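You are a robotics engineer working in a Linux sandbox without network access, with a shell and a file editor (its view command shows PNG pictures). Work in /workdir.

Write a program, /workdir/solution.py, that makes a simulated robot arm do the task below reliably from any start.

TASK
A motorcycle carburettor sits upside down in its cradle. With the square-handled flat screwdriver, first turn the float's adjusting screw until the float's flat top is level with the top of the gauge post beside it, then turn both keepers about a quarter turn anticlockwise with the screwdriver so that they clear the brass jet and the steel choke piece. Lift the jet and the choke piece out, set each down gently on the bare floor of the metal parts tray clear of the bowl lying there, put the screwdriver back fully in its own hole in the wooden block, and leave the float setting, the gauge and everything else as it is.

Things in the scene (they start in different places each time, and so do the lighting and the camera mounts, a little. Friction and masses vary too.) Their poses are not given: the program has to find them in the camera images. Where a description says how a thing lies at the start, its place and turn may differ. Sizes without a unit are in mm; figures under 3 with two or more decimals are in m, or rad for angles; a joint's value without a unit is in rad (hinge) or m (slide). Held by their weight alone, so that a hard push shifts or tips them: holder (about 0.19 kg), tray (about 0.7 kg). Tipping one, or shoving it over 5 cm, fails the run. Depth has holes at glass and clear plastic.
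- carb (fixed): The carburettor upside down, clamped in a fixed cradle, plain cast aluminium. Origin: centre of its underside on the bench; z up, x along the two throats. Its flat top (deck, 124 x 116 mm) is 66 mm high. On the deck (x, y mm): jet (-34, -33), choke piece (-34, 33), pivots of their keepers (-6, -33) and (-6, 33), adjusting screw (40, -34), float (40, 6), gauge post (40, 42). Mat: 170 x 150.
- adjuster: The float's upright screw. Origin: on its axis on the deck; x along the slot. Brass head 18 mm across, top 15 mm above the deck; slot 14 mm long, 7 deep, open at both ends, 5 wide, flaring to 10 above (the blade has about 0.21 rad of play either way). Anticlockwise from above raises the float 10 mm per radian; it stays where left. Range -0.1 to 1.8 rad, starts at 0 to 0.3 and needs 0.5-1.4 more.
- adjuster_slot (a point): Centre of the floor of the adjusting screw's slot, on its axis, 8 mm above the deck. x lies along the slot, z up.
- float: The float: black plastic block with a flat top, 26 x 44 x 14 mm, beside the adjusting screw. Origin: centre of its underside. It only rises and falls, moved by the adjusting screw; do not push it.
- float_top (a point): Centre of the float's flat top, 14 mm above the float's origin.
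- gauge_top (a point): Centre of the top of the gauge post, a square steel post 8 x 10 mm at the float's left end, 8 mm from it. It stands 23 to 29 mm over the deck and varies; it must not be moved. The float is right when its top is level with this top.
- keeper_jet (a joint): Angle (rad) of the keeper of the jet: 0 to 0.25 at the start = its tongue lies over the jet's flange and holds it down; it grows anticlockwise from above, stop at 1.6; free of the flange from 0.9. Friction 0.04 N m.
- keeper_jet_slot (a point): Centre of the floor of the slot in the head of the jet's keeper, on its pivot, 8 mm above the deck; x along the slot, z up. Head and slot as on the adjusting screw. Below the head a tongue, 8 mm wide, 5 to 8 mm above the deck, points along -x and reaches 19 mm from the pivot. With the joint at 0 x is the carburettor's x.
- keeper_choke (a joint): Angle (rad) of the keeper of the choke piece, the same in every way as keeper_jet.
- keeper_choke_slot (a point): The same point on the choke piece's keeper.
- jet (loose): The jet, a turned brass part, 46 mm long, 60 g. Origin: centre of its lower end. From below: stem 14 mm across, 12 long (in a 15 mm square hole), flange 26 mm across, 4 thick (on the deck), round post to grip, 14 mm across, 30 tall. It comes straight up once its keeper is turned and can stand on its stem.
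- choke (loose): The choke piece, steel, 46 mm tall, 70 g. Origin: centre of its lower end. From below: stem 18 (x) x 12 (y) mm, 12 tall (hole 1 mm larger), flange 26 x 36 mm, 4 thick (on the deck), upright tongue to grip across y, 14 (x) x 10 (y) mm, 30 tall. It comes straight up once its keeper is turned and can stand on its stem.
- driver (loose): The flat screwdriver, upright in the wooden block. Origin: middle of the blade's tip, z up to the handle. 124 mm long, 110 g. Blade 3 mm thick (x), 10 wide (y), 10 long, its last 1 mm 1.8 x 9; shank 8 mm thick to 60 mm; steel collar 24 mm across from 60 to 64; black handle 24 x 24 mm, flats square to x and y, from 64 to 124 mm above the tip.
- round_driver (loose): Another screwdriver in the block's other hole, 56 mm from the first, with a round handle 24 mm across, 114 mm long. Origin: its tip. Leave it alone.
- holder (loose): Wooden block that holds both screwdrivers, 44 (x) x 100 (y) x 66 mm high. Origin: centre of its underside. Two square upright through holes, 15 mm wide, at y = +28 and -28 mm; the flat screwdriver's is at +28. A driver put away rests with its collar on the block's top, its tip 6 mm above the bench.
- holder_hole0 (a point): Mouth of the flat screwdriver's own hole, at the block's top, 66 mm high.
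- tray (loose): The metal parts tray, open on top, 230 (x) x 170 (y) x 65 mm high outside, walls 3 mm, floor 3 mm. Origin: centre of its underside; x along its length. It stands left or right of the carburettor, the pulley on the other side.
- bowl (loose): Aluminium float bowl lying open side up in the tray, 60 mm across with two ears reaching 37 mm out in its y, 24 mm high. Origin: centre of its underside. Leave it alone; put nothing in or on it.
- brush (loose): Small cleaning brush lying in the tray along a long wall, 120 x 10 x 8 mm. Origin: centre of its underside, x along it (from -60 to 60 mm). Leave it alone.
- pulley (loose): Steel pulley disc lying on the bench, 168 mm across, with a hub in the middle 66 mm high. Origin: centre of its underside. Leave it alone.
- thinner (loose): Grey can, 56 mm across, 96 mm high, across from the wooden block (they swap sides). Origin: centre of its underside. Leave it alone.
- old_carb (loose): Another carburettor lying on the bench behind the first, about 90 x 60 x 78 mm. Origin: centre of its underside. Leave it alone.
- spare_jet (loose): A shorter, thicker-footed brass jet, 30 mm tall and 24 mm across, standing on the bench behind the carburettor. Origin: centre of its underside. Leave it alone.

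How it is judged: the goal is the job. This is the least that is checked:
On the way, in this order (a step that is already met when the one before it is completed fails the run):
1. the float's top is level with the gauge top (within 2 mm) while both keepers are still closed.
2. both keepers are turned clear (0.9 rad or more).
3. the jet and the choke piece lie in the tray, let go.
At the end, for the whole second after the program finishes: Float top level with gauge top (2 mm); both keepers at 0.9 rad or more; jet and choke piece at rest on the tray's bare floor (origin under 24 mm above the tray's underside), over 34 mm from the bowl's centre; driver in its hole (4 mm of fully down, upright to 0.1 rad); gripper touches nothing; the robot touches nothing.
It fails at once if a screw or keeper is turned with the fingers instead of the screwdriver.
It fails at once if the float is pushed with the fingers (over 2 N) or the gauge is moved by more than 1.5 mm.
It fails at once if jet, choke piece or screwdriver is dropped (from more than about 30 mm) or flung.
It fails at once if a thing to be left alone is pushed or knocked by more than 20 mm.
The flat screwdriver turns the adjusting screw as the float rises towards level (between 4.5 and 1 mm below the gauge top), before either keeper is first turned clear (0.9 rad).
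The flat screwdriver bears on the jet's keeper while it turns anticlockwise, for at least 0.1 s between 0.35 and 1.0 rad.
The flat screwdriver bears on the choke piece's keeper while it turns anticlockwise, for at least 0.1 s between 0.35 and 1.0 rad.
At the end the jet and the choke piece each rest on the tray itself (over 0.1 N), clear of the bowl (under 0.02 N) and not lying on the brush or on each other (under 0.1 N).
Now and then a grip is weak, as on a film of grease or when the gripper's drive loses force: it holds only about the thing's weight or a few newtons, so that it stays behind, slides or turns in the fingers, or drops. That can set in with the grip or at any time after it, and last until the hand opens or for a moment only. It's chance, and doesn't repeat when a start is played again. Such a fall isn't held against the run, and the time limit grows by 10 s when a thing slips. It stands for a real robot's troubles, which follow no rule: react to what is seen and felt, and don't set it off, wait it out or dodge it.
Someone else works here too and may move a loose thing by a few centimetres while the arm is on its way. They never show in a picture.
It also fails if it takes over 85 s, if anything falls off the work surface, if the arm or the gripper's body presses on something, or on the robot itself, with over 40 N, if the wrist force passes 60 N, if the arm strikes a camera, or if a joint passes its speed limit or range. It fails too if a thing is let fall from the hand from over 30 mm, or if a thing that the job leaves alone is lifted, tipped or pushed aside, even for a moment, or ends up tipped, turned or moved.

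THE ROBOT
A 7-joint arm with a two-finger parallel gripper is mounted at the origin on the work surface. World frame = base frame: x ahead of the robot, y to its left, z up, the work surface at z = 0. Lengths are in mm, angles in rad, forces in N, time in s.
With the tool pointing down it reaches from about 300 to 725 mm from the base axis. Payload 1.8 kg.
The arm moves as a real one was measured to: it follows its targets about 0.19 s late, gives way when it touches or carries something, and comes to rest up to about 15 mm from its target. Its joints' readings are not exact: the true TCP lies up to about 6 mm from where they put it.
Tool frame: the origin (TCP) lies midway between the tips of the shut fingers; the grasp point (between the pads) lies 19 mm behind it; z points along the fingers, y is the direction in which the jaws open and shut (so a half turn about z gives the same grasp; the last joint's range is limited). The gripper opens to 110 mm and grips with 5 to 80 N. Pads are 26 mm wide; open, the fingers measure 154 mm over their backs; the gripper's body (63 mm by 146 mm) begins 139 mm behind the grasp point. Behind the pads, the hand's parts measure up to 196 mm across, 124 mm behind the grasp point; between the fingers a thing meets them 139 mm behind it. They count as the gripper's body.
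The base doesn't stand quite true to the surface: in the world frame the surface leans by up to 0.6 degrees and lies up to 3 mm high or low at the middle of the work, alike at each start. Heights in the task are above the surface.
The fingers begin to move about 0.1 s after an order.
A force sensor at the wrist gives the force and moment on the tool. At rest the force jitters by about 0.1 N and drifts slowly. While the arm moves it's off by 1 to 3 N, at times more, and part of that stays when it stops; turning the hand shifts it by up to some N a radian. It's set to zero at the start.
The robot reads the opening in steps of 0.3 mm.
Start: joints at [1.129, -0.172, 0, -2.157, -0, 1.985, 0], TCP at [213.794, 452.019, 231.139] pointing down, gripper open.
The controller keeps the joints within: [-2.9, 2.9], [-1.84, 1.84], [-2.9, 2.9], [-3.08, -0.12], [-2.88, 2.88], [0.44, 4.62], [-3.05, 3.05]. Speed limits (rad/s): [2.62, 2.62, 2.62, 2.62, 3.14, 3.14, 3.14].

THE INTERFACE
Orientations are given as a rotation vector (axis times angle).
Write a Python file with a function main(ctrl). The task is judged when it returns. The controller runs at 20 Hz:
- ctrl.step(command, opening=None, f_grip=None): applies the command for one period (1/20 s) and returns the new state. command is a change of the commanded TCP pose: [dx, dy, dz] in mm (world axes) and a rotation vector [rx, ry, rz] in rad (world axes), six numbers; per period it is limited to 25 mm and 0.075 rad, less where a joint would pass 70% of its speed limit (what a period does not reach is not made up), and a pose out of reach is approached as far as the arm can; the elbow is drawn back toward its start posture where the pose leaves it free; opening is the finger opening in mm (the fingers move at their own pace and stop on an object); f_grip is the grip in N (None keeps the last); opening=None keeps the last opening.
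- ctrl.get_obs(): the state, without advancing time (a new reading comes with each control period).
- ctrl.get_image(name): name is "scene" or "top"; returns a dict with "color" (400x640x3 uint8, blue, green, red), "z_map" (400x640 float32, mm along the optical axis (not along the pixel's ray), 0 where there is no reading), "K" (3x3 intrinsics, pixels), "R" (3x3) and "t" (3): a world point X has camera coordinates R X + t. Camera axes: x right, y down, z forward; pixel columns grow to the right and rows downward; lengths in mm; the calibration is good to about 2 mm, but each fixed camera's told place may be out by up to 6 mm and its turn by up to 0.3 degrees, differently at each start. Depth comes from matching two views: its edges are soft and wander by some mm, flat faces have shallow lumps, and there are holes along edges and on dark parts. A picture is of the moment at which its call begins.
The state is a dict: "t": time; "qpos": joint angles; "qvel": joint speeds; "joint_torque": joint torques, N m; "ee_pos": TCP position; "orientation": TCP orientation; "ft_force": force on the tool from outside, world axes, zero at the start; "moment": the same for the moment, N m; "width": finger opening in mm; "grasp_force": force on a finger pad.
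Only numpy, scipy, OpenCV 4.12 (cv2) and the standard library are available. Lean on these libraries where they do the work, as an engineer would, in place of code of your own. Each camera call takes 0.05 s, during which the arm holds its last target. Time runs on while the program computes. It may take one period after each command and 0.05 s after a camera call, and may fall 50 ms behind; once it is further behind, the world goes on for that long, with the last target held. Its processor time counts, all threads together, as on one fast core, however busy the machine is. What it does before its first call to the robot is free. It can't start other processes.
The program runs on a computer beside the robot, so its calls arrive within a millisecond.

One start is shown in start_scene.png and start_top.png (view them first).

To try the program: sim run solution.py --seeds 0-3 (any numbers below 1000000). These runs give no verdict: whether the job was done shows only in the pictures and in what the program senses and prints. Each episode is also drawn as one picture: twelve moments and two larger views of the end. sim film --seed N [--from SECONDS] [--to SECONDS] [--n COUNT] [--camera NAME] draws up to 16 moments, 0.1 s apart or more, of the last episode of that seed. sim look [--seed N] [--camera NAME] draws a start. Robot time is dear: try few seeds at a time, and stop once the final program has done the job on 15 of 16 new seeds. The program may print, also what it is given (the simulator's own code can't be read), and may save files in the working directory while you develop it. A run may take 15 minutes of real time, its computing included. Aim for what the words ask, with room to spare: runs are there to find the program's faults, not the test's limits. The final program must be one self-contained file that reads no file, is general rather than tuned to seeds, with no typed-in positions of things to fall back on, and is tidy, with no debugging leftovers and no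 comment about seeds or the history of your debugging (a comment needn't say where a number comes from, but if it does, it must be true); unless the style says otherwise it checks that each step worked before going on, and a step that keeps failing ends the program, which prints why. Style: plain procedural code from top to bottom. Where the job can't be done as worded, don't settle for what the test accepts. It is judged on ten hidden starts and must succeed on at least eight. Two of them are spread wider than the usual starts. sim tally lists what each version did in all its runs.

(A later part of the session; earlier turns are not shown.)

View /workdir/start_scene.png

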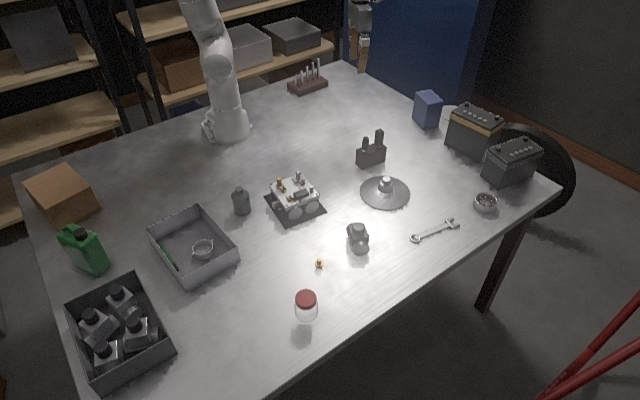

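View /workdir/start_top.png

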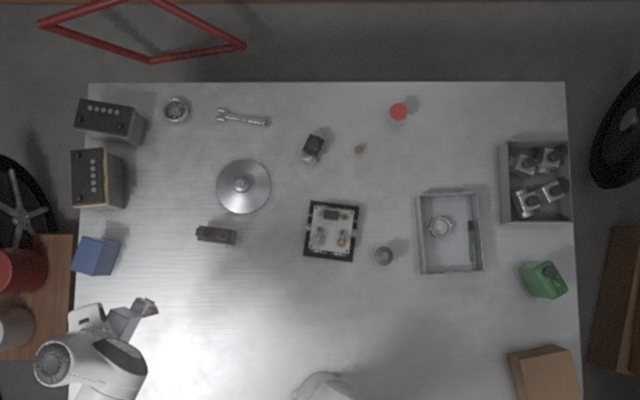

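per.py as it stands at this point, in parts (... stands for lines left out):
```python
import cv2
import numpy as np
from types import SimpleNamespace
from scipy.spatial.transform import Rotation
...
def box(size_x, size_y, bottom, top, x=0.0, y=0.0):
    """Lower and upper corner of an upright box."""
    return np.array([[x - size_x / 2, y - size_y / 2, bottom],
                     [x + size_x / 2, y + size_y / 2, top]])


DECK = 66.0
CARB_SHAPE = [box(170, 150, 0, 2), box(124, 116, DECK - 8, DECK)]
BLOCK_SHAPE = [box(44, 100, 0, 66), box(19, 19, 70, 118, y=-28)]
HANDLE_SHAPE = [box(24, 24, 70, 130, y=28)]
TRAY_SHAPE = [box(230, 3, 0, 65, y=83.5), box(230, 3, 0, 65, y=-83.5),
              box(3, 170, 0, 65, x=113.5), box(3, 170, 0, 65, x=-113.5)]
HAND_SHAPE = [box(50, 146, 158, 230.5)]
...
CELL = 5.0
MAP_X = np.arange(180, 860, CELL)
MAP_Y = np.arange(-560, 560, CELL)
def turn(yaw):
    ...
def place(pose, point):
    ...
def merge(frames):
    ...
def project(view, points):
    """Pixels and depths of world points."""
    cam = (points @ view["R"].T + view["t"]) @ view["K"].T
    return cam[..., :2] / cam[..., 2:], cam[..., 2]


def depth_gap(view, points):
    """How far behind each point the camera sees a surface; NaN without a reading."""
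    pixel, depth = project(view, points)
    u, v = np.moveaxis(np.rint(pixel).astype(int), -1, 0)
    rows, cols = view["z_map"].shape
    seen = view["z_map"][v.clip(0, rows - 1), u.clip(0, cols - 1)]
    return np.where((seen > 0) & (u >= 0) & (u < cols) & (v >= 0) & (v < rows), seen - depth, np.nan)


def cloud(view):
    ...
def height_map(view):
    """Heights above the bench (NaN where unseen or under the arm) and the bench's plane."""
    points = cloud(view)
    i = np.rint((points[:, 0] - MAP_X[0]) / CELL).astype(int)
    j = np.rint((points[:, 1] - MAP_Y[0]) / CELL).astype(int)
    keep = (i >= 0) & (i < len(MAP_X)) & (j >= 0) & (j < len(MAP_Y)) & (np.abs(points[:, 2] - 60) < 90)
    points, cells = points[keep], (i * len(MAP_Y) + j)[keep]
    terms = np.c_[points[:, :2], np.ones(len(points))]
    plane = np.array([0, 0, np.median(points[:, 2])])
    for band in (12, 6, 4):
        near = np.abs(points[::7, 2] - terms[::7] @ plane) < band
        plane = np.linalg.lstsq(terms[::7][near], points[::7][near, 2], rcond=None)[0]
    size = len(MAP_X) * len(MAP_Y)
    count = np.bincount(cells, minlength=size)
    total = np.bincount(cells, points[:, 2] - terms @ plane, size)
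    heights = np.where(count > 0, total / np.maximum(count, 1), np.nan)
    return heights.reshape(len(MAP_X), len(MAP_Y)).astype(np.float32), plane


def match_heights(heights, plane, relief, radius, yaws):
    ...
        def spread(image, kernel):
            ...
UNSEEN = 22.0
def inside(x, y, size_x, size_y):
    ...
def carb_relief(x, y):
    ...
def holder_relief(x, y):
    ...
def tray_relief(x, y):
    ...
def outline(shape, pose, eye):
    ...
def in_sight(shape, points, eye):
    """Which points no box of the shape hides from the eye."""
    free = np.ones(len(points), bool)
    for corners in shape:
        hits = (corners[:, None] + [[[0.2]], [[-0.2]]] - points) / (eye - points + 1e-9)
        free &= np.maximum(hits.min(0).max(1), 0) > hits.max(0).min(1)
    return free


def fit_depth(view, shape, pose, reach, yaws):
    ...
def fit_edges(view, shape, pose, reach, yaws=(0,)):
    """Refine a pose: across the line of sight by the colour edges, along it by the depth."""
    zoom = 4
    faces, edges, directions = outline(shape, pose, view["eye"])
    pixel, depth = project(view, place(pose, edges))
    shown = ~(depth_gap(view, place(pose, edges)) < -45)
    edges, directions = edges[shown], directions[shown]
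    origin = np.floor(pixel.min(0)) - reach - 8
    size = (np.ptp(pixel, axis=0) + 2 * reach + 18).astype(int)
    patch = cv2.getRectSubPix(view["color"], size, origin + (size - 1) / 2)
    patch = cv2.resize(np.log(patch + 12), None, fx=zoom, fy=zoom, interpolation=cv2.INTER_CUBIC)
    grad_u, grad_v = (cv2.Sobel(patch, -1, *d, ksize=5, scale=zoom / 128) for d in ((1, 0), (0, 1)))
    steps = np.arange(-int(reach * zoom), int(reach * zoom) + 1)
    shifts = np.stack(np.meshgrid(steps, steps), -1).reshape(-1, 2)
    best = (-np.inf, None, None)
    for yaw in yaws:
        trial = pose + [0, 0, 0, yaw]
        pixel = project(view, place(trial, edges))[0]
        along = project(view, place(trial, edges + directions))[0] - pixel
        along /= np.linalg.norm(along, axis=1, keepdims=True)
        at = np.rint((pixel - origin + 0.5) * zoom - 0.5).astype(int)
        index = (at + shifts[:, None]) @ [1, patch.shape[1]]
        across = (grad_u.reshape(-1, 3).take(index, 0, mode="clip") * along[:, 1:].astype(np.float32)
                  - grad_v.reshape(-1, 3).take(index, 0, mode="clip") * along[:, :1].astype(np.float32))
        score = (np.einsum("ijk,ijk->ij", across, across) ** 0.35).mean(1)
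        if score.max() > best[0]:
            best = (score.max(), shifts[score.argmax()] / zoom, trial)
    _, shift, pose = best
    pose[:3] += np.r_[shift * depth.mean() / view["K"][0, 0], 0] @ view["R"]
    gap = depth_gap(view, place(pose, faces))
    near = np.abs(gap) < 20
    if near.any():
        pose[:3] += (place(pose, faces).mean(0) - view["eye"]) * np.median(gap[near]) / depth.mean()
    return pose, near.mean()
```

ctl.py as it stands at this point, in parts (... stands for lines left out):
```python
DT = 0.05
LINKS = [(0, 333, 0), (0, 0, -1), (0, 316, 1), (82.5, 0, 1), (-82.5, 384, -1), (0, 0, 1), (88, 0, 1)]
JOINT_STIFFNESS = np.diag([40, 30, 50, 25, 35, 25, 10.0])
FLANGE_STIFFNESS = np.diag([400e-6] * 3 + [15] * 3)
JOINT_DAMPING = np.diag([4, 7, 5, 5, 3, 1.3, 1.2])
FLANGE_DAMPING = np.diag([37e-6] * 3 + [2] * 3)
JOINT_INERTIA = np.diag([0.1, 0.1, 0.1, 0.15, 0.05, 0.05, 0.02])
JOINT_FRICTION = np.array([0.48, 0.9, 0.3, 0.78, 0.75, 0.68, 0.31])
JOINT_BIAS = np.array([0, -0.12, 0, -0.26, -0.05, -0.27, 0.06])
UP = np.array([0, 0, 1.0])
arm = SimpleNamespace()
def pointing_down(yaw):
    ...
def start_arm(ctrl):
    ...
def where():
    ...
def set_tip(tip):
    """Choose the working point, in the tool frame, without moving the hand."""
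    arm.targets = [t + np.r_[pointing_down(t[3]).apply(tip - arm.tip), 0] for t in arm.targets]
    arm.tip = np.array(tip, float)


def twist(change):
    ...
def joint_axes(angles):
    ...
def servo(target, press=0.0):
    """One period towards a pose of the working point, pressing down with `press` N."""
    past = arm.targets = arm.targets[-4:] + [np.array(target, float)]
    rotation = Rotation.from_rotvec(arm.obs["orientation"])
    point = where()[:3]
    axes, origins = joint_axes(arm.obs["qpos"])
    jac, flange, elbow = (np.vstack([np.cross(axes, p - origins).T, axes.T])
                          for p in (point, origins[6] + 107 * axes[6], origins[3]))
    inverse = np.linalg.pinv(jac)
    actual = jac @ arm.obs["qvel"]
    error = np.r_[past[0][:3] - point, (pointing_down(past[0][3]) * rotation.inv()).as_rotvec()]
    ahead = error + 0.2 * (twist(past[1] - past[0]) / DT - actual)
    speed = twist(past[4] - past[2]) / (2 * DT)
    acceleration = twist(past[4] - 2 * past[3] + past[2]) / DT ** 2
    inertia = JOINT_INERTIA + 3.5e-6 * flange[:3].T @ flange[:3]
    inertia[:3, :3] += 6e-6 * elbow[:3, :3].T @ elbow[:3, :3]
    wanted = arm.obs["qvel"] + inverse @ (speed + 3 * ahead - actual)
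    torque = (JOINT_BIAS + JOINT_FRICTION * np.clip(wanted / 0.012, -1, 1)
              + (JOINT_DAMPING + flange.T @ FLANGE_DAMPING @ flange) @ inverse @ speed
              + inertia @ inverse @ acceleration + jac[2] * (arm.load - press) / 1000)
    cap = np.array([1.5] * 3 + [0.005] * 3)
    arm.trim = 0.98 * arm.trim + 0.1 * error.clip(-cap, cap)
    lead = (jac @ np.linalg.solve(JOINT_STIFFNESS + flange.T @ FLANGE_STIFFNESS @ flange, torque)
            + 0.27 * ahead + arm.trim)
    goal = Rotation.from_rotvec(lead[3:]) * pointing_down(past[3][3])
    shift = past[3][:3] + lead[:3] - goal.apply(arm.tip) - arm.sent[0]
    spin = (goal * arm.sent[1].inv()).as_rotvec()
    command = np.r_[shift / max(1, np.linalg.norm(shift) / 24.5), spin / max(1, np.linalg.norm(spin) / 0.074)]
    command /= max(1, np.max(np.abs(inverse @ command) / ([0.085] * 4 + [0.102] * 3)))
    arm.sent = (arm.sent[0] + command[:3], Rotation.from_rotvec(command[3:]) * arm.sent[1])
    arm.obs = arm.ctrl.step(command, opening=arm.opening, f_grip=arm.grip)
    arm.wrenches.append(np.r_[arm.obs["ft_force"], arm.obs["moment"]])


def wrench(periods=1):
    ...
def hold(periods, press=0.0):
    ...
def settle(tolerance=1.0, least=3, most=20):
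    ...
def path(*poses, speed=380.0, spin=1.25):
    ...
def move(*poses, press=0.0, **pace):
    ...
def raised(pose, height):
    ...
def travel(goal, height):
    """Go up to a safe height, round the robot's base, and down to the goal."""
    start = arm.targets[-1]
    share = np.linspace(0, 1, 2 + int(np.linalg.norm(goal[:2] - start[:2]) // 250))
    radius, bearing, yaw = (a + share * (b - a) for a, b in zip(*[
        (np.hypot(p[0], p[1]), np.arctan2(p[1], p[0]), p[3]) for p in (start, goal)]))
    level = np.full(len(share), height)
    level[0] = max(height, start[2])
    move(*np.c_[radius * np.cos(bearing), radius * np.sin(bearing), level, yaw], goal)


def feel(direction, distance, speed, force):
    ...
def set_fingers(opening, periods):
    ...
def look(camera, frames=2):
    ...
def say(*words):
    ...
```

```bash
cd /workdir; cat > solution.py <<'E'
"""Set a carburettor's float, open its two keepers and move the jet and choke piece to the tray.

The cameras find everything to about a centimetre. The screwdriver's tip then feels the deck,
two of its edges and the gauge post, which gives the slots and the float setting to under a
millimetre. Units: mm, rad, N, s. A pose is (x, y, z, yaw).
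"""
from types import SimpleNamespace

import cv2
import numpy as np
from scipy import ndimage
from scipy.spatial.transform import Rotation

UP = np.array([0, 0, 1.0])
QUARTER = np.pi / 2

# The carburettor, in its own frame; heights other than DECK are above the deck.
DECK = 66.0
DECK_HALF_X, DECK_HALF_Y = 62.0, 58.0
BARE_DECK = (3, 0)
GAUGE = (40, 42)
FLOAT = (40, 6)
ADJUSTER = "adjusting screw"
SCREWS = {ADJUSTER: (40, -34), "jet's keeper": (-6, -33), "choke piece's keeper": (-6, 33)}
PARTS = {"jet": ((-34, -33), 14), "choke piece": ((-34, 33), 10)}  # seat, thickness to grip
SLOT_FLOOR = 8.0
FLOAT_AT_ZERO, FLOAT_PER_RAD = 15.0, 10.0
KEEPER_OPEN = 1.48
BLADE_LEAD = 0.36  # how far the hand runs ahead of the slot it turns

# The screwdriver and the parts in the hand
HOLE_Y, TIP_IN_HOLE = 28.0, 6.0
BLADE_HALF_THICK, BLADE_HALF_WIDE = 1.5, 5.0
DRIVER_REACH = 76.0  # tip below the TCP
PART_REACH = 24.0  # lower end below the TCP
GRIP, HARD_GRIP = 50.0, 80.0
CLEAR = 165.0  # height at which things are carried

# The arm behaves as springs and dampers, at the joints and at the flange, with joint friction.
DT = 0.05
LINKS = [(0, 333, 0), (0, 0, -1), (0, 316, 1), (82.5, 0, 1), (-82.5, 384, -1), (0, 0, 1), (88, 0, 1)]
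JOINT_STIFFNESS = np.diag([40, 30, 50, 25, 35, 25, 10.0])
FLANGE_STIFFNESS = np.diag([400e-6] * 3 + [15] * 3)
JOINT_DAMPING = np.diag([4, 7, 5, 5, 3, 1.3, 1.2])
FLANGE_DAMPING = np.diag([37e-6] * 3 + [2] * 3)
JOINT_INERTIA = np.diag([0.1, 0.1, 0.1, 0.15, 0.05, 0.05, 0.02])
JOINT_FRICTION = np.array([0.48, 0.9, 0.3, 0.78, 0.75, 0.68, 0.31])
JOINT_BIAS = np.array([0, -0.12, 0, -0.26, -0.05, -0.27, 0.06])
JOINT_STEP = np.array([0.085] * 4 + [0.102] * 3)
SENSOR_TO_TCP = 315.0

# Height map of the bench within the arm's reach
CELL = 5.0
MAP_X, MAP_Y = np.arange(180, 860, CELL), np.arange(-580, 580, CELL)
MAP_XY = np.stack(np.meshgrid(MAP_X, MAP_Y, indexing="ij"), -1)

arm = SimpleNamespace()
world = SimpleNamespace()


class Setback(Exception):
    """A step did not work."""


def require(condition, reason):
    if not condition:
        raise Setback(reason)


def say(text):
    print(f"{arm.obs['t']:5.1f} s  {text}")


# ------------------------------------------------------------------ geometry

def turn(yaw):
    c, s = np.cos(yaw), np.sin(yaw)
    return np.array([[c, -s, 0], [s, c, 0], [0, 0, 1]])


def place(pose, points):
    """World positions of points given in a pose's frame."""
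    return pose[:3] + np.asarray(points, float) @ turn(pose[3]).T


def local(pose, points):
    """The inverse of place."""
    return (points[..., :3] - pose[:3]) @ turn(pose[3])


def at(pose, x, y, z, yaw=0.0):
    """Hand pose in a thing's frame; half a turn round if the last joint would run out of range."""
    half_turns = np.ceil((pose[3] - np.arctan2(pose[1], pose[0]) - 1.05) / np.pi)
    return np.r_[place(pose, [x, y, z]), pose[3] - half_turns * np.pi + yaw]


def raised(pose, height):
    return np.r_[pose[:2], height, pose[3]]


def apart(a, b):
    return np.linalg.norm(a[..., :2] - b[..., :2], axis=-1)


def inside(x, y, size_x, size_y):
    return (np.abs(x) <= size_x / 2) & (np.abs(y) <= size_y / 2)


def box(size_x, size_y, bottom, top, x=0.0, y=0.0):
    """Lower and upper corner of an upright box."""
    return np.array([[x - size_x / 2, y - size_y / 2, bottom], [x + size_x / 2, y + size_y / 2, top]])


CARB_SHAPE = [box(170, 150, 0, 2), box(124, 116, DECK - 8, DECK)]
BLOCK_SHAPE = [box(44, 100, 0, 66), box(19, 19, 70, 118, y=-HOLE_Y)]
HANDLE_SHAPE = [box(24, 24, 70, 130, y=HOLE_Y)]
TRAY_SHAPE = [box(230, 3, 0, 65, y=83.5), box(230, 3, 0, 65, y=-83.5),
              box(3, 170, 0, 65, x=113.5), box(3, 170, 0, 65, x=-113.5)]
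HAND_SHAPE = [box(50, 146, -36, 36)]
HAND_TO_TCP = 194.0


# A relief gives the heights expected round a thing's origin, and where they count.

def carb_relief(x, y):
    return 68 * inside(x, y, 138, 118), inside(x, y, 180, 160)


def holder_relief(x, y):
    return 66 * inside(x, y, 44, 100) + 52 * inside(x, np.abs(y) - HOLE_Y, 22, 22), inside(x, y, 76, 132)


def tray_relief(x, y):
    rim = inside(x, y, 235, 175) & ~inside(x, y, 219, 159)
    return 60 * rim + 3, inside(x, y, 254, 194) & ~inside(x, y, 190, 130)


# ------------------------------------------------------------------ cameras

def look(camera, frames=2):
    """The mean of a few pictures."""
    shots = [arm.ctrl.get_image(camera) for _ in range(frames)]
    arm.obs = arm.ctrl.get_obs()
    depths = np.array([shot["z_map"] for shot in shots])
    view = dict(shots[0])
    view["z_map"] = depths.sum(0) / np.maximum((depths > 0).sum(0), 1).astype(np.float32)
    view["color"] = np.mean([shot["color"] for shot in shots], 0, dtype=np.float32)
    view["eye"] = -view["R"].T @ view["t"]
    return view


def project(view, points):
    """Pixels and depths of world points."""
    cam = (points @ view["R"].T + view["t"]) @ view["K"].T
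    return cam[..., :2] / cam[..., 2:], cam[..., 2]


def depth_gap(view, points):
    """How far behind each point the camera sees a surface; NaN without a reading."""
    pixel, depth = project(view, points)
    u, v = np.moveaxis(np.rint(pixel).astype(int), -1, 0)
    rows, cols = view["z_map"].shape
    seen = view["z_map"][v.clip(0, rows - 1), u.clip(0, cols - 1)]
    return np.where((seen > 0) & (u >= 0) & (u < cols) & (v >= 0) & (v < rows), seen - depth, np.nan)


def height_map(view):
    """Heights above the bench (NaN where unseen or under the arm) and the bench's plane."""
    v, u = np.nonzero(view["z_map"])
    rays = np.c_[u, v, np.ones(len(u))] @ np.linalg.inv(view["K"]).T
    points = (rays * view["z_map"][v, u, None] - view["t"]) @ view["R"]
    i, j = np.rint((points[:, :2] - MAP_XY[0, 0]) / CELL).astype(int).T
    keep = (i >= 0) & (i < len(MAP_X)) & (j >= 0) & (j < len(MAP_Y)) & (np.abs(points[:, 2] - 60) < 90)
    points, cells = points[keep], (i * len(MAP_Y) + j)[keep]
    terms = np.c_[points[:, :2], np.ones(len(points))]
    plane = np.array([0, 0, np.median(points[:, 2])])
    for band in (12, 6, 4):
        near = np.abs(points[::7, 2] - terms[::7] @ plane) < band
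        plane = np.linalg.lstsq(terms[::7][near], points[::7][near, 2], rcond=None)[0]
    count = np.bincount(cells, minlength=MAP_XY.size // 2)
    total = np.bincount(cells, points[:, 2] - terms @ plane, len(count))
    heights = np.where(count > 0, total / np.maximum(count, 1), np.nan)
    return heights.reshape(MAP_XY.shape[:2]).astype(np.float32), plane


def correlate(image, kernel):
    return cv2.filter2D(image.astype(np.float32), -1, kernel.astype(np.float32), borderType=cv2.BORDER_CONSTANT)


def match_relief(heights, plane, relief, radius):
    """The pose, up to a half turn, at which a relief fits the height map best, and its rms misfit."""
    unseen_cost = 22.0 ** 2
    seen, known = np.isfinite(heights), np.nan_to_num(heights)
    steps = np.arange(-(radius // CELL), radius // CELL + 1) * CELL
    gx, gy = np.meshgrid(steps, steps, indexing="ij")
    best = (np.inf, None)
    for yaw in np.arange(-1.4, 1.7, 0.2):
        model, weight = relief(np.cos(yaw) * gx + np.sin(yaw) * gy, np.cos(yaw) * gy - np.sin(yaw) * gx)
        model, weight = cv2.GaussianBlur(model.astype(np.float32), (0, 0), 1.0), weight / weight.sum()
        cost = (correlate(known ** 2 - seen * unseen_cost, weight) - 2 * correlate(known, weight * model)
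                + correlate(seen, weight * model ** 2) + unseen_cost)
        if cost.min() < best[0]:
            x, y = MAP_XY.reshape(-1, 2)[cost.argmin()]
            best = (cost.min(), np.array([x, y, plane @ [x, y, 1], yaw]))
    return best[1], np.sqrt(best[0])


def in_sight(shape, points, eye):
    """Which points no box of the shape hides from the eye."""
    free = np.ones(len(points), bool)
    for corners in shape:
        hits = (corners[:, None] + [[[0.2]], [[-0.2]]] - points) / (eye - points + 1e-9)
        free &= np.maximum(hits.min(0).max(1), 0) > hits.max(0).min(1)
    return free


def outline(view, shape, pose):
    """Points on the faces, and points and directions of the edges, that the camera can see."""
    eye = local(pose, view["eye"])
    faces, edges, directions = [], [], []
    for corners in shape:
        size = corners[1] - corners[0]
        front = np.array([eye < corners[0], eye > corners[1]])
        for axis in range(3):
            a, b = (axis + 1) % 3, (axis + 2) % 3
            for side in np.flatnonzero(front[:, axis]):
                if min(size[a], size[b]) > 15:
                    ticks = [np.linspace(lo + 7, hi - 7, int((hi - lo) // 9)) for lo, hi in corners.T[[a, b]]]
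                    grid = np.full((len(ticks[0]) * len(ticks[1]), 3), corners[side, axis])
                    grid[:, a], grid[:, b] = (t.ravel() for t in np.meshgrid(*ticks))
                    faces.append(grid)
            for i, j in np.ndindex(2, 2):
                if size[axis] > 15 and (front[i, a] or front[j, b]):
                    line = np.empty((int(size[axis] // 4), 3))
                    line[:, axis] = np.linspace(corners[0, axis] + 3, corners[1, axis] - 3, len(line))
                    line[:, a], line[:, b] = corners[i, a], corners[j, b]
                    edges.append(line)
                    directions.append(np.tile(np.eye(3)[axis], (len(line), 1)))
    faces, edges, directions = np.vstack(faces), np.vstack(edges), np.vstack(directions)
    shown = in_sight(shape, edges, eye)
    return faces[in_sight(shape, faces, eye)], edges[shown], directions[shown]


def depth_support(view, shape, pose):
    """The share of a shape's faces that the depth picture confirms."""
    return np.mean(np.abs(depth_gap(view, place(pose, outline(view, shape, pose)[0]))) < 20)


def fit_depth(view, shape, pose, reach, yaws):
    """Slide and turn a shape on the bench to where the depth picture shows it."""
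    faces = outline(view, shape, pose)[0]
    faces = faces[::max(1, len(faces) // 90)]
    steps = np.arange(-reach, reach + 1, 4.0)
    shifts = np.stack(np.meshgrid(steps, steps, [0]), -1).reshape(-1, 3)
    best = (np.inf, None)
    for yaw in yaws:
        gap = depth_gap(view, place(pose + [0, 0, 0, yaw], faces) + shifts[:, None])
        cost = np.nan_to_num(np.abs(gap.clip(-12, 30)), nan=12).mean(1)
        if cost.min() < best[0]:
            best = (cost.min(), pose + [*shifts[cost.argmin()], yaw])
    return best[1]


def fit_edges(view, shape, pose, reach, yaws):
    """Refine a pose: across the line of sight (`reach` pixels) by colour edges, along it by depth."""
    zoom = 4
    faces, edges, directions = outline(view, shape, pose)
    pixel, depth = project(view, place(pose, edges))
    shown = ~(depth_gap(view, place(pose, edges)) < -45)
    require(shown.any(), "a thing is hidden from the camera")
    edges, directions = edges[shown], directions[shown]
    origin = np.floor(pixel.min(0) - reach) - 8
    size = (np.ptp(pixel, axis=0) + 2 * reach + 18).astype(int)
    patch = cv2.getRectSubPix(view["color"], size, origin + (size - 1) / 2)
    patch = cv2.resize(np.log(patch + 12), None, fx=zoom, fy=zoom, interpolation=cv2.INTER_CUBIC)
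    grad_u, grad_v = (cv2.Sobel(patch, -1, *order, ksize=5).reshape(-1, 3) for order in ((1, 0), (0, 1)))
    steps = np.arange(-int(reach * zoom), int(reach * zoom) + 1)
    shifts = np.stack(np.meshgrid(steps, steps), -1).reshape(-1, 2)
    best = (-np.inf, None, None)
    for yaw in yaws:
        trial = pose + [0, 0, 0, yaw]
        pixel = project(view, place(trial, edges))[0]
        along = project(view, place(trial, edges + directions))[0] - pixel
        along = (along / np.linalg.norm(along, axis=1, keepdims=True)).astype(np.float32)
        index = (np.rint((pixel - origin + 0.5) * zoom - 0.5).astype(int) + shifts[:, None]) @ [1, patch.shape[1]]
        across = grad_u.take(index, 0, mode="clip") * along[:, 1:] - grad_v.take(index, 0, mode="clip") * along[:, :1]
        score = (np.einsum("ijk,ijk->ij", across, across) ** 0.35).mean(1)
        if score.max() > best[0]:
            best = (score.max(), shifts[score.argmax()] / zoom, trial)
    _, shift, pose = best
    pose[:3] += np.r_[shift * depth.mean() / view["K"][0, 0], 0] @ view["R"]
    gap = depth_gap(view, place(pose, faces))
    near = np.abs(gap) < 20
    require(near.any(), "the depth picture does not show a thing where its edges are")
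    pose[:3] += (place(pose, faces).mean(0) - view["eye"]) * np.median(gap[near]) / depth.mean()
    return pose


def refine(view, shape, pose, turning):
    pose = fit_edges(view, shape, pose, 2.5, np.linspace(-0.16, 0.16, 9) if turning else [0])
    return fit_edges(view, shape, pose, 0.75, np.linspace(-0.02, 0.02, 9) if turning else [0])


def find(view, name, relief, radius, shape, is_flipped=None):
    """Search the whole bench for a thing."""
    pose, misfit = match_relief(world.heights, world.plane, relief, radius)
    require(misfit < 21, f"cannot find the {name}")
    if is_flipped and is_flipped(view, pose):
        pose[3] += np.pi
    return refine(view, shape, pose, True)


def carb_is_flipped(view, pose):
    """The black float tells the carburettor's two ends apart."""
    pixels = project(view, place(pose, [[side * FLOAT[0], side * FLOAT[1], DECK + 16] for side in (1, -1)]))[0]
    here, opposite = (cv2.getRectSubPix(view["color"], (5, 5), pixel).mean() for pixel in pixels)
    return here > opposite


def holder_is_flipped(view, pose):
    """The square handle is the taller and bulkier of the two."""
    here, opposite = (np.sort(np.nan_to_num(world.heights[apart(MAP_XY, place(pose, [0, y, 0])) < 22]))[-10:].mean()
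                      for y in (HOLE_Y, -HOLE_Y))
    return here < opposite


def find_near(view, shape, pose):
    """Fit a shape whose pose is known but for the calibration."""
    return refine(view, shape, fit_depth(view, shape, pose, 16, [0]), False)


def follow(view, name, shape, pose):
    """Find a loose thing again, which someone may have moved."""
    rough = fit_depth(view, shape, pose, 72, [0])
    if apart(rough, pose) < 10:
        found = refine(view, shape, pose, False)
    else:
        found = refine(view, shape, fit_depth(view, shape, rough, 16, np.linspace(-0.4, 0.4, 9)), True)
        say(f"the {name} has moved by {apart(found, pose):.0f} mm")
    require(depth_support(view, shape, found) > 0.35, f"cannot see the {name}")
    return found


def find_bowl(heights, tray):
    """The bowl's centre in the tray's frame, or None if too little of its rim shows."""
    x, y, _ = np.moveaxis(local(tray, np.dstack([MAP_XY, np.zeros_like(heights)])), -1, 0)
    floor = inside(x, y, 208, 148) & np.isfinite(heights)
    if not floor.any():
        return None
    rise = np.where(floor, (heights - np.median(heights[floor])).clip(0, 12), 0)
    steps = np.arange(-9, 10) * CELL
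    radius = np.hypot(*np.meshgrid(steps, steps))
    rim, beside = np.abs(radius - 29) < 4, (radius < 18) | (np.abs(radius - 42) < 3)
    score = (correlate(rise, rim) / np.maximum(correlate(floor, rim), 0.7 * rim.sum())
             - correlate(rise, beside) / np.maximum(correlate(floor, beside), 1)) * inside(x, y, 170, 110)
    return np.array([x.flat[score.argmax()], y.flat[score.argmax()]]) if score.max() > 4.5 else None


def new_things(heights, least, most):
    """Lumps of `least` to `most` mm2 that were not there at the start, in the top camera's frame."""
    rise = np.nan_to_num(heights - world.heights)
    labels, count = ndimage.label(rise > 6)
    things = []
    for label in range(1, count + 1):
        cells = labels == label
        if least <= cells.sum() * CELL ** 2 <= most and rise[cells].max() > 10:
            centre = np.average(MAP_XY[cells], 0, rise[cells])
            axis = np.linalg.eigh(np.cov(MAP_XY[cells].T, aweights=rise[cells]))[1][:, 1]
            base = np.median(world.heights[cells])
            things.append(SimpleNamespace(pose=np.r_[centre, base, np.arctan2(axis[1], axis[0])],
                                          top=heights[cells].max() - base, points=MAP_XY[cells]))
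    return things


# ------------------------------------------------------------------ arm

def pointing_down(yaw):
    return Rotation.from_euler("xz", [np.pi, yaw])


def start_arm(ctrl):
    arm.ctrl = ctrl
    arm.obs = ctrl.get_obs()
    arm.sent = (arm.obs["ee_pos"].copy(), Rotation.from_rotvec(arm.obs["orientation"]))
    arm.targets = [np.r_[arm.obs["ee_pos"], arm.sent[1].as_euler("xyz")[2]]] * 5
    arm.tip, arm.trim = np.zeros(3), np.zeros(6)
    arm.opening, arm.grip = arm.obs["width"], GRIP
    arm.weight, arm.slackened = 0.0, False
    arm.wrenches = [np.zeros(6)]


def where():
    """Measured pose of the working point: the TCP or the tip of the held thing."""
    rotation = Rotation.from_rotvec(arm.obs["orientation"])
    yaw = arm.targets[-1][3]
    yaw += (rotation * pointing_down(yaw).inv()).as_rotvec()[2]
    return np.r_[arm.obs["ee_pos"] + rotation.apply(arm.tip), yaw]


def set_tip(tip):
    """Choose the working point, in the tool frame, without moving the hand."""
    arm.targets = [t + np.r_[pointing_down(t[3]).apply(tip - arm.tip), 0] for t in arm.targets]
    arm.tip = np.array(tip, float)


def jacobians(point):
    """Jacobians of a point on the tool, of the flange and of the elbow."""
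    frame, axes, origins = np.eye(4), [], []
    for (a, d, sa), angle in zip(LINKS, arm.obs["qpos"]):
        ca, c, s = 1 - abs(sa), np.cos(angle), np.sin(angle)
        frame = frame @ [[c, -s, 0, a], [s * ca, c * ca, -sa, -d * sa], [s * sa, c * sa, ca, d * ca], [0, 0, 0, 1]]
        axes.append(frame[:3, 2])
        origins.append(frame[:3, 3])
    return [np.vstack([np.cross(axes, p - np.array(origins)).T, np.transpose(axes)])
            for p in (point, origins[6] + 107 * axes[6], origins[3])]


def twist(change):
    return np.r_[change[:3], 0, 0, change[3]]


def servo(target, press=0.0):
    """One period towards a pose of the working point, pressing down with `press` N.

    The commanded pose leads the target by what the arm's springs need to overcome friction,
    damping, inertia and load, plus feedback on the measured pose.
    """
    past = arm.targets = arm.targets[-4:] + [np.array(target, float)]
    rotation = Rotation.from_rotvec(arm.obs["orientation"])
    point = arm.obs["ee_pos"] + rotation.apply(arm.tip)
    jac, flange, elbow = jacobians(point)
    inverse, actual = np.linalg.pinv(jac), jac @ arm.obs["qvel"]
    error = np.r_[past[0][:3] - point, (pointing_down(past[0][3]) * rotation.inv()).as_rotvec()]
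    foreseen = error + 0.2 * (twist(past[1] - past[0]) / DT - actual)
    speed = twist(past[4] - past[2]) / (2 * DT)
    acceleration = twist(past[4] - 2 * past[3] + past[2]) / DT ** 2
    inertia = JOINT_INERTIA + 3.5e-6 * flange[:3].T @ flange[:3]
    inertia[:3, :3] += 6e-6 * elbow[:3, :3].T @ elbow[:3, :3]
    joint_speeds = arm.obs["qvel"] + inverse @ (speed + 3 * foreseen - actual)
    torque = (JOINT_BIAS + JOINT_FRICTION * np.clip(joint_speeds / 0.012, -1, 1)
              + (JOINT_DAMPING + flange.T @ FLANGE_DAMPING @ flange) @ inverse @ speed
              + inertia @ inverse @ acceleration + jac[2] * (arm.weight - press) / 1000)
    cap = np.array([1.5] * 3 + [0.005] * 3)
    arm.trim = 0.98 * arm.trim + 0.1 * error.clip(-cap, cap) * (np.linalg.norm(speed[:3]) < 60)
    lead = (jac @ np.linalg.solve(JOINT_STIFFNESS + flange.T @ FLANGE_STIFFNESS @ flange, torque)
            + 0.27 * foreseen + arm.trim)

    goal = Rotation.from_rotvec(lead[3:]) * pointing_down(past[3][3])
    shift = past[3][:3] + lead[:3] - goal.apply(arm.tip) - arm.sent[0]
    spin = (goal * arm.sent[1].inv()).as_rotvec()
    command = np.r_[shift / max(1, np.linalg.norm(shift) / 24.5), spin / max(1, np.linalg.norm(spin) / 0.074)]
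    command /= max(1, np.max(np.abs(inverse @ command) / JOINT_STEP))
    arm.sent = (arm.sent[0] + command[:3], Rotation.from_rotvec(command[3:]) * arm.sent[1])
    arm.obs = arm.ctrl.step(command, opening=arm.opening, f_grip=arm.grip)
    arm.wrenches.append(np.r_[arm.obs["ft_force"], arm.obs["moment"]])
    if arm.weight and grip_is_weak():
        arm.slackened, arm.grip = True, HARD_GRIP


def grip_is_weak():
    return arm.obs["grasp_force"] < 0.75 * GRIP


def holding():
    return arm.weight > 0 and arm.obs["width"] > 2.5


def wrench(periods=1):
    return np.mean(arm.wrenches[-periods:], 0)


def tip_force(zero):
    """Force on the working point. Sideways it is read from the moment, which is far less noisy."""
    change = wrench() - zero
    return np.cross(UP, change[3:]) * 1000 / (SENSOR_TO_TCP + arm.tip[2]) + change[2] * UP


def hold(periods, press=0.0):
    for _ in range(periods):
        servo(arm.targets[-1], press)


def settle(tolerance, least=4):
    hold(least)
    for _ in range(25):
        if np.linalg.norm((where() - arm.targets[-1]) * [1, 1, 0.5, 30]) < tolerance:
            break
        hold(1)


def move(*poses, speed=190.0, press=0.0):
    """Go through the poses with rounded corners. Returns (yaw, torque on the tool) on the way."""
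    knots = np.array([arm.targets[-1], *poses])
    legs = np.diff(knots, axis=0)
    lengths = np.linalg.norm(legs[:, :3], axis=1)
    speeds = np.minimum(speed, 40 + 22 * np.sqrt(lengths))
    times = np.r_[0, np.cumsum(np.maximum(lengths / speeds, np.abs(legs[:, 3]) / 1.25) + 1e-3)]
    window = np.hanning(9 if speeds.max() < 200 else 13)[1:-1]
    clock = np.arange(2 - len(window), np.ceil(times[-1] / DT) + len(window)) * DT
    path = [np.convolve(np.interp(clock, times, knot), window / window.sum(), "valid") for knot in knots.T]
    torques = []
    for target in np.transpose(path):
        servo(target, press)
        heading = (arm.targets[2] - arm.targets[0])[:3]
        if -arm.obs["ft_force"] @ heading > 16 * max(np.linalg.norm(heading), 1):
            arm.targets = [where()] * 5
            raise Setback("something is in the way")
        axis = Rotation.from_rotvec(arm.obs["orientation"]).apply(UP)
        torques.append((where()[3], axis @ arm.obs["moment"]))
    return np.array(torques)


def travel(goal, height=CLEAR):
    """Go up to a safe height, round the robot's base, and down to the goal."""
    start = arm.targets[-1]
    share = np.linspace(0, 1, 2 + int(apart(start, goal) // 250))
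    ends = [(np.hypot(*p[:2]), np.arctan2(p[1], p[0]), max(height, p[2]), p[3]) for p in (start, goal)]
    radius, bearing, level, yaw = (a + share * (b - a) for a, b in zip(*ends))
    move(*np.c_[radius * np.cos(bearing), radius * np.sin(bearing), level, yaw], goal, speed=380)


def feel(direction, distance, speed, force, yielding=False):
    """Advance until something pushes back with `force` N. Returns the pose there, or None.

    With `yielding`, the hand gives way to sideways forces as it goes.
    """
    start, zero, before = arm.targets[-1].copy(), wrench(3), 0.0
    for step in range(1, int(distance / speed / DT) + 7):
        servo(start + np.r_[direction * min(distance, (step - 0.5) * speed * DT), 0])
        felt = tip_force(zero)
        if step > 4 and min(before, -felt @ direction) > force:
            touch = where()
            overrun = (arm.targets[-1] - touch)[:3] @ direction
            arm.targets = [arm.targets[-1] - np.r_[overrun * direction, 0]] * 5
            return touch
        before = -felt @ direction
        if yielding and step > 4:
            start[:2] += (felt[:2] - felt[:2].clip(-0.25, 0.25)).clip(-0.6, 0.6)
    return None


def grip(thickness, weight):
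    """Close on a thing, moving over to it if one finger meets it first. Returns the opening."""
    zero, start, shift = wrench(3), arm.targets[-1], 0.0
    jaws = turn(start[3])[:, 1]
    for arm.opening in np.arange(arm.obs["width"] - 2, thickness - 6, -2.0):
        push = tip_force(zero) @ jaws
        if not shift and abs(push) > 0.25:
            shift = np.sign(push) * np.clip((arm.obs["width"] - thickness) / 2, 0.01, 8)
        servo(start + np.r_[shift * jaws, 0])
    arm.opening = 0.0
    hold(4)
    arm.weight, arm.slackened = weight, False
    return arm.obs["width"]


def release(opening):
    arm.weight, arm.grip = 0.0, GRIP
    for arm.opening in np.linspace(arm.obs["width"], opening, 7)[1:]:
        hold(1)
    hold(2)
    set_tip(np.zeros(3))


# ------------------------------------------------------------------ finding things

def survey():
    """Find everything. Poses from the two cameras and from the joints differ by small offsets."""
    top, scene = look("top", 3), look("scene")
    world.heights, world.plane = height_map(top)
    world.carb_in_top = find(top, "carburettor", carb_relief, 124, CARB_SHAPE, carb_is_flipped)
    holder = find(top, "wooden block", holder_relief, 80, BLOCK_SHAPE + HANDLE_SHAPE, holder_is_flipped)
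    tray = find(top, "tray", tray_relief, 164, TRAY_SHAPE)
    world.bowl = find_bowl(world.heights, tray)
    require(world.bowl is not None, "cannot find the bowl")
    world.holder = find_near(scene, BLOCK_SHAPE + HANDLE_SHAPE, holder)
    world.tray = find_near(scene, TRAY_SHAPE, tray)
    world.scene_to_top = world.scene_to_robot = holder - world.holder
    world.tray_to_top = tray - world.tray
    world.free_side = -np.sign(local(world.carb_in_top, tray)[1])
    world.carb, world.carb_felt = None, False


def hand_offset(view):
    """From where the scene camera sees the gripper's body to where the joints put it."""
    axis = Rotation.from_rotvec(arm.obs["orientation"]).apply(UP)
    pose = np.r_[arm.obs["ee_pos"] - HAND_TO_TCP * axis, where()[3]]
    return pose - find_near(view, HAND_SHAPE, pose)


def from_top(pose):
    """A pose with x, y from the top camera and z above the bench, as the joints would give it."""
    xy = pose[:2] - world.carb_in_top[:2]
    return np.r_[world.carb[:2] + xy, world.carb[2] + world.plane[:2] @ xy + pose[2], pose[3]]


def over_deck(pose):
    return pose[2] - world.carb[2] - DECK - world.plane[:2] @ (pose - world.carb)[:2]


def on_deck(x, y, height, yaw=0.0):
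    return at(world.carb, x, y, DECK + height, yaw)


def step_aside(side):
    """Take the arm out of the top camera's way, to the left (+1) or right (-1); returns the height map."""
    bearing = np.arctan2(world.carb[1], world.carb[0]) + 0.75 * side
    travel(np.r_[400 * np.cos(bearing), 400 * np.sin(bearing), 200, arm.targets[-1][3]])
    hold(3)
    return height_map(look("top"))[0]


# ------------------------------------------------------------------ screwdriver

def driver_is_in_hole():
    return depth_support(look("scene"), HANDLE_SHAPE, world.holder) > 0.4


def take_driver():
    arm.opening = 46.0
    for _ in range(3):
        hover = at(world.holder + world.scene_to_robot, 0, HOLE_Y, 160, QUARTER)
        travel(hover)
        settle(4)
        view = look("scene")
        world.holder = follow(view, "wooden block", BLOCK_SHAPE + HANDLE_SHAPE, world.holder)
        world.scene_to_robot = hand_offset(view)
        grasp = at(world.holder + world.scene_to_robot, 0, HOLE_Y, TIP_IN_HOLE + DRIVER_REACH, QUARTER)
        if apart(grasp, hover) < 25:
            break
    if not world.carb_felt:
        world.carb = world.carb_in_top - world.scene_to_top + world.scene_to_robot
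    world.block = refine(view, BLOCK_SHAPE, world.holder, False)
    move(raised(grasp, grasp[2] + 72), grasp, speed=130)
    settle(1.2)
    if not 19 < grip(24, 1.1) < 26:
        release(46)
        raise Setback("the fingers did not close on the handle")
    set_tip([0, 0, DRIVER_REACH])
    world.hole, world.as_grasped, world.tip_known = where(), True, False
    move(raised(world.hole, world.hole[2] + 70), speed=150)
    check_grip()


def check_grip():
    require(holding(), "the screwdriver has left the fingers")
    require(not arm.slackened, "the grip on the screwdriver slackened")


def feel_edge(axis, side, blade_half):
    """Touch an edge of the deck; returns how far beyond its expected place it is along that axis."""
    direction = -side * turn(world.carb[3])[:, axis]
    settle(3)
    touch = feel(direction, 30, 25, 0.8)
    check_grip()
    require(touch is not None, "the blade did not feel the deck's edge")
    return local(world.carb, touch)[axis] - side * ((DECK_HALF_X, DECK_HALF_Y)[axis] + blade_half)


def feel_deck_and_tip():
    """Find the deck's place (once) and where the tip is in the hand (after every grasp or slip)."""
    arm.slackened = False
    start = 18 if world.as_grasped else 45
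    travel(on_deck(*BARE_DECK, start, QUARTER), CLEAR if apart(where(), world.carb) > 80 else world.carb[2] + DECK + 55)
    settle(4)
    touch = feel(-UP, start + 22, 28, 1.1)
    require(touch is not None, "the blade did not feel the deck")
    depth = over_deck(touch)
    if not world.carb_felt:
        world.carb[2] += np.clip(depth, -6, 6) * world.as_grasped
    set_tip(arm.tip + over_deck(touch) * UP)
    require(abs(depth) < 12 or not world.as_grasped, "the screwdriver has slid in the fingers")
    move(arm.targets[-1] - [0, 0, 1.5, 0], press=2)
    require(over_deck(where()) > -0.6, "the screwdriver gives way in the fingers")
    check_grip()

    # The flat of the blade lies on the hand's axis whatever the grasp, so it finds the edges;
    # the narrow side then tells how far the tip is off that axis along the pads.
    outside = -DECK_HALF_X - 16
    move(on_deck(*BARE_DECK, 14, QUARTER), on_deck(outside - 2, 0, 14, QUARTER), on_deck(outside, 0, -5, QUARTER))
    if not world.carb_felt:
        world.carb[:3] = place(world.carb, [feel_edge(0, -1, BLADE_HALF_THICK), 0, 0])
    swing = move(on_deck(outside, 0, -5, QUARTER), on_deck(outside, 0, -5))
    world.idle_torque = np.polyfit(*swing[np.abs(swing[:, 0] - swing[-1, 0] - QUARTER / 2) < 0.7].T, 2)
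    offset = -feel_edge(0, -1, BLADE_HALF_WIDE) * np.cos(where()[3] - world.carb[3])
    set_tip(arm.tip + [offset, 0, 0])
    if world.as_grasped:
        world.hole[:3] += pointing_down(world.hole[3]).apply([offset, 0, 0])
    move(on_deck(outside + 4, 0, -5), on_deck(outside + 4, 0, 10))
    if not world.carb_felt:
        y = world.free_side * (DECK_HALF_Y + 17)
        move(on_deck(outside + 8, y, 10), on_deck(-40, y, 10), on_deck(-40, y, -5))
        world.carb[:3] = place(world.carb, [0, feel_edge(1, world.free_side, BLADE_HALF_THICK), 0])
        move(on_deck(-40, y - 8 * world.free_side, -5), on_deck(-40, y - 8 * world.free_side, 10))
    world.carb_felt = world.tip_known = True
    world.as_grasped = False


def hop(goal):
    """Carry the tip across the deck, over whatever may stand in the way."""
    start = arm.targets[-1]
    over_posts = max(local(world.carb, start)[0], local(world.carb, goal)[0]) > 15 or over_deck(start) > 20
    height = world.carb[2] + DECK + (42 if over_posts else 25)
    move(raised(start, height), raised(goal, height), goal)


def feel_gauge():
    hop(on_deck(*GAUGE, 32))
    settle(1.5)
    touch = feel(-UP, 12, 9, 0.8)
    check_grip()
    require(touch is not None and 22 < over_deck(touch) < 30, "the blade did not feel the gauge post")
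    return over_deck(touch)


def seat_blade(name):
    """Put the blade on the floor of a slot; world.angles holds the slot's likely angles."""
    angle = world.angles[name][0]
    hop(on_deck(*SCREWS[name], 18, angle))
    settle(1.0)
    touch = feel(-UP, 12.5, 22, 2.0)
    hold(2, 2)
    if touch is not None and over_deck(where()) > SLOT_FLOOR + 0.7:
        move(*[on_deck(*SCREWS[name], SLOT_FLOOR, angle + wiggle) for wiggle in (0.15, -0.15, 0)], press=2)
    check_grip()
    height = over_deck(where())
    if height > SLOT_FLOOR + 0.7:
        world.angles[name].append(world.angles[name].pop(0))
    require(touch is not None and abs(height - SLOT_FLOOR) <= 0.7,
            f"the blade stopped {height - SLOT_FLOOR:.1f} mm from the floor of the {name}'s slot")


def turn_screw(name, angle):
    """Turn a screw anticlockwise to an angle, and check that the blade was driving it to the end."""
    seat_blade(name)
    start = world.angles[name][0]
    end = raised(on_deck(*SCREWS[name], SLOT_FLOOR, angle + BLADE_LEAD), where()[2])
    world.angles[name] = [angle, start, (start + angle) / 2]
    yaws, torques = move(end, press=2).T
    hold(3, 2)
    reached = angle + where()[3] - end[3]
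    load = np.median((torques - np.polyval(world.idle_torque, yaws))[np.abs(yaws - end[3] + 0.25) < 0.2])
    move(end - [0, 0, 0, 0.2])
    require(holding(), "the screwdriver has left the fingers")
    require(abs(reached - angle) < 0.06, f"the {name} is stuck")
    require(load > 0.02 or angle - start < 0.4, f"the blade did not drive the {name}")
    say(f"{name} turned to {reached:.2f} rad against {load:.3f} N m")


def put_driver_back():
    travel(raised(world.hole, CLEAR))
    settle(4)
    block = follow(look("scene"), "wooden block", BLOCK_SHAPE, world.block)
    if apart(block, world.block) > 6:
        world.hole[:2] += (place(block, [0, HOLE_Y, 0]) - place(world.block, [0, HOLE_Y, 0]))[:2]
        world.hole[3] += block[3] - world.block[3]
        world.holder = world.block = block
    require(holding(), "the screwdriver has left the fingers")
    seat = world.hole[2]
    height = seat + (72 if world.tip_known and not arm.slackened else 100)
    tries = sorted(np.ndindex(7, 3), key=lambda ij: np.hypot(ij[0] - 3, 1.5 * (ij[1] - 1)))
    for i, j in tries:
        aim = np.r_[place(world.hole, [4.5 * (i - 3), 5.0 * (j - 1), 0]), world.hole[3]]
        move(raised(arm.targets[-1], max(height, arm.targets[-1][2])), raised(aim, max(height, arm.targets[-1][2])),
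             raised(aim, height))
        settle(1.0)
        touch = feel(-UP, height - seat + 25, 45, 1.3, yielding=True)
        require(holding(), "the screwdriver has left the fingers")
        if touch is None or touch[2] < seat + 36:
            break
        height = touch[2] + 13
    else:
        raise Setback("the blade does not find the hole")
    if touch is not None and touch[2] > seat + 3:
        feel(-UP, touch[2] - seat, 30, 2.0, yielding=True)
    depth = where()[2] - seat
    release(46)
    move(raised(arm.targets[-1], CLEAR + 20), speed=300)
    require(driver_is_in_hole(), "the screwdriver is not standing in its hole")
    say(f"screwdriver is in its hole, {depth:.1f} mm from the height it was taken at")


def do_screws():
    """Level the float, open the keepers and put the screwdriver back, mending slips on the way."""
    world.angles = {name: [0.14] for name in SCREWS}
    left, fresh_grip = list(SCREWS), False
    for _ in range(6):
        try:
            if arm.weight and not holding():
                release(46)
                travel(raised(arm.targets[-1], CLEAR + 20))
                if not driver_is_in_hole():
                    raise SystemExit("the screwdriver has fallen")
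            if arm.weight and fresh_grip:
                put_driver_back()
            if left and not arm.weight:
                take_driver()
            while left:
                if not world.tip_known:
                    feel_deck_and_tip()
                if left[0] == ADJUSTER:
                    gauge = feel_gauge()
                    say(f"gauge top is {gauge:.1f} mm over the deck")
                    turn_screw(ADJUSTER, (gauge - FLOAT_AT_ZERO) / FLOAT_PER_RAD)
                else:
                    turn_screw(left[0], KEEPER_OPEN)
                left.pop(0)
                if left:
                    check_grip()
            if arm.weight:
                put_driver_back()
            return
        except Setback as setback:
            say(f"setback: {setback}")
            # A grip that is weak now, or that failed the tip's measuring for no known reason, is renewed.
            fresh_grip = grip_is_weak() or not (world.tip_known or arm.slackened)
            world.tip_known = world.as_grasped = False
    raise Setback("the work with the screwdriver keeps failing")


# ------------------------------------------------------------------ jet and choke piece

def pick_part(grasp, thickness, opening):
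    arm.opening = opening
    travel(raised(grasp, grasp[2] + 36))
    settle(2.5)
    move(grasp, speed=100)
    settle(1.2)
    require(grip(thickness, 0.65) > 2.5, "the fingers closed on nothing")
    move(raised(grasp, grasp[2] + 30), speed=60)
    require(holding(), "it stayed behind")


def look_at_tray():
    """Update the tray and the bowl in it."""
    world.tray = follow(look("scene"), "tray", TRAY_SHAPE, world.tray)
    bowl = find_bowl(height_map(look("top"))[0], world.tray + world.tray_to_top)
    world.bowl = world.bowl if bowl is None else bowl


def tray_pose():
    return from_top(raised(world.tray + world.tray_to_top, 0))


def free_spot(others, margin):
    """The spot on the tray's floor, off the walls and the brush, with the most room round it."""
    spots = np.stack(np.meshgrid(np.linspace(margin - 112, 112 - margin, 31),
                                 np.linspace(margin - 72, 72 - margin, 15), [0]), -1).reshape(-1, 3)
    room = [apart(spots, world.bowl) - 37, *(apart(spots, other) - 22 for other in others),
            2 * (750 - np.hypot(*place(tray_pose(), spots).T[:2]))]
    best = np.min(room, 0).argmax()
    require(np.min(room, 0)[best] > 24, "there is no room on the tray's floor")
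    return spots[best, :2]


def set_down(others, margin):
    """Stand the held part in the tray; returns its spot in the tray's frame."""
    pickup = raised(arm.targets[-1], CLEAR)
    for _ in range(3):
        look_at_tray()
        spot, tray = free_spot(others, margin), world.tray
        travel(at(tray_pose(), *spot, 125))
        hold(4)
        require(holding(), "it fell on the way")
        world.tray = follow(look("scene"), "tray", TRAY_SHAPE, tray)
        if apart(world.tray, tray) < 8:
            break
        travel(pickup)
        hold(4)
    else:
        raise Setback("the tray keeps moving")
    move(at(tray_pose(), *spot, 3 + PART_REACH + 24))
    settle(3)
    touch = feel(-UP, 55, 30, 1.0)
    require(holding(), "it fell into the tray")
    require(touch is not None, "it does not meet the tray's floor")
    release(arm.obs["width"] + 20)
    return spot


def lies_well(thing, others):
    """Whether a thing rests on the tray's floor, clear of the bowl, the brush and the other part."""
    points = local(world.tray + world.tray_to_top, np.c_[thing.points, np.zeros(len(thing.points))])
    return (inside(points[:, 0], points[:, 1], 224, 120).all() and apart(points, world.bowl).min() > 38
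            and all(apart(points, other).min() > 22 for other in others))


def find_part(heights, near, others):
    """The new thing of a part's size that is nearest to a point, leaving out the other part."""
    tray = world.tray + world.tray_to_top
    things = [thing for thing in new_things(heights, 200, 1800)
              if all(apart(local(tray, thing.pose), other) > 20 for other in others)]
    require(things, "cannot see where it is")
    return min(things, key=lambda thing: apart(from_top(thing.pose), near))


def move_part(name, spots, in_seat):
    """Bring a part to the tray, from its seat or from where it has fallen; records its spot."""
    seat, thickness = PARTS[name]
    others = [spot for other, spot in spots.items() if other != name]
    near = arm.targets[-1] if name not in spots else at(tray_pose(), *spots[name], 0)
    for _ in range(4):
        try:
            if not in_seat:
                heights = step_aside(world.free_side)
                look_at_tray()
                in_seat = np.nanmax(heights[apart(MAP_XY, place(world.carb_in_top, [*seat, 0])) < 8]) > DECK + 22
            if in_seat:
                pick_part(on_deck(*seat, PART_REACH - 12), thickness, 32)
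                spots[name] = set_down(others, 40)
            else:
                thing = find_part(heights, near, others)
                if lies_well(thing, others):
                    spots[name] = local(world.tray + world.tray_to_top, thing.pose)[:2]
                else:
                    pick_part(at(from_top(thing.pose), 0, 0, max(4, thing.top - 20)), 26, 54)
                    spots[name] = set_down(others, 50)
            say(f"{name} is in the tray")
            return
        except Setback as setback:
            say(f"setback with the {name}: {setback}")
            near, in_seat = arm.targets[-1], False
            if holding():
                feel(-UP, 150, 40, 1.0)
            release(arm.obs["width"] + 20)
    raise Setback(f"moving the {name} keeps failing")


def do_parts():
    spots = {}
    for name in PARTS:
        move_part(name, spots, True)
    heights = step_aside(world.free_side)
    look_at_tray()
    for name in PARTS:
        spot = place(world.tray + world.tray_to_top, [*spots[name], 0])
        standing = np.nanmax(heights[apart(MAP_XY, spot) < 12]) > 30
        if not standing or apart(spots[name], world.bowl) < 52:
            say(f"the {name} is not standing clear where it was left")
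            move_part(name, spots, False)
    if arm.targets[-1][2] < CLEAR:
        move(raised(arm.targets[-1], CLEAR))
        hold(4)


def main(ctrl):
    start_arm(ctrl)
    world.tip_known = False
    try:
        survey()
        do_screws()
        do_parts()
        say("done")
    except Setback as setback:
        say(f"stopped: {setback}")
E
cat > off.py <<'E'
import pickle,glob,time,numpy as np
import solution as S
np.set_printoptions(precision=2,suppress=True,linewidth=170)
class Play:
    def __init__(s,I): s.I=list(I);s.o=I[0][1]
    def get_obs(s): return s.o
    def get_image(s,n):
        while s.I[0][0]!=n: s.I.pop(0)
        _,s.o,im=s.I.pop(0);return im
for f in sorted(glob.glob('d/log_*.pkl')):
    L,I=pickle.load(open(f,'rb'));c=Play(I);S.start_arm(c);t=time.process_time();S.survey();w=S.world;t=time.process_time()-t
    c=Play(I);S.arm.ctrl=c;top=S.look('top',3)
    mis=[S.match_relief(w.heights,w.plane,r,a) for r,a in((S.carb_relief,124),(S.holder_relief,80),(S.tray_relief,164))]
    p=mis[1][0];hh=[np.sort(np.nan_to_num(w.heights[S.apart(S.MAP_XY,S.place(p,[0,y,0]))<22]))[-10:].mean() for y in (28,-28)]
    print(f[6:10],'%.2f'%t,w.carb_in_top[3].round(2),w.holder[3].round(2),w.bowl,np.array([m[1] for m in mis]),np.array(hh),end=' sup')
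    k=3
    while k<len(I)-1:
        S.arm.ctrl=Play(I[k:]);v=S.look(I[k][0])
        if I[k][0]=='scene': print(' %.1f'%S.depth_support(v,S.HANDLE_SHAPE,w.holder),end='')
        else:
            h=S.height_map(v)[0];b=S.find_bowl(h,w.tray+w.tray_to_top);print(' [%s]'%('-' if b is None else '%.0f'%S.apart(b,w.bowl)),end='')
        k+=2
    if len(I)>20: print([(t.pose[:3].round(),len(t.points)*25,round(t.top)) for t in S.new_things(h,100,9000)],end='')
    print()
E
python3 off.py
```

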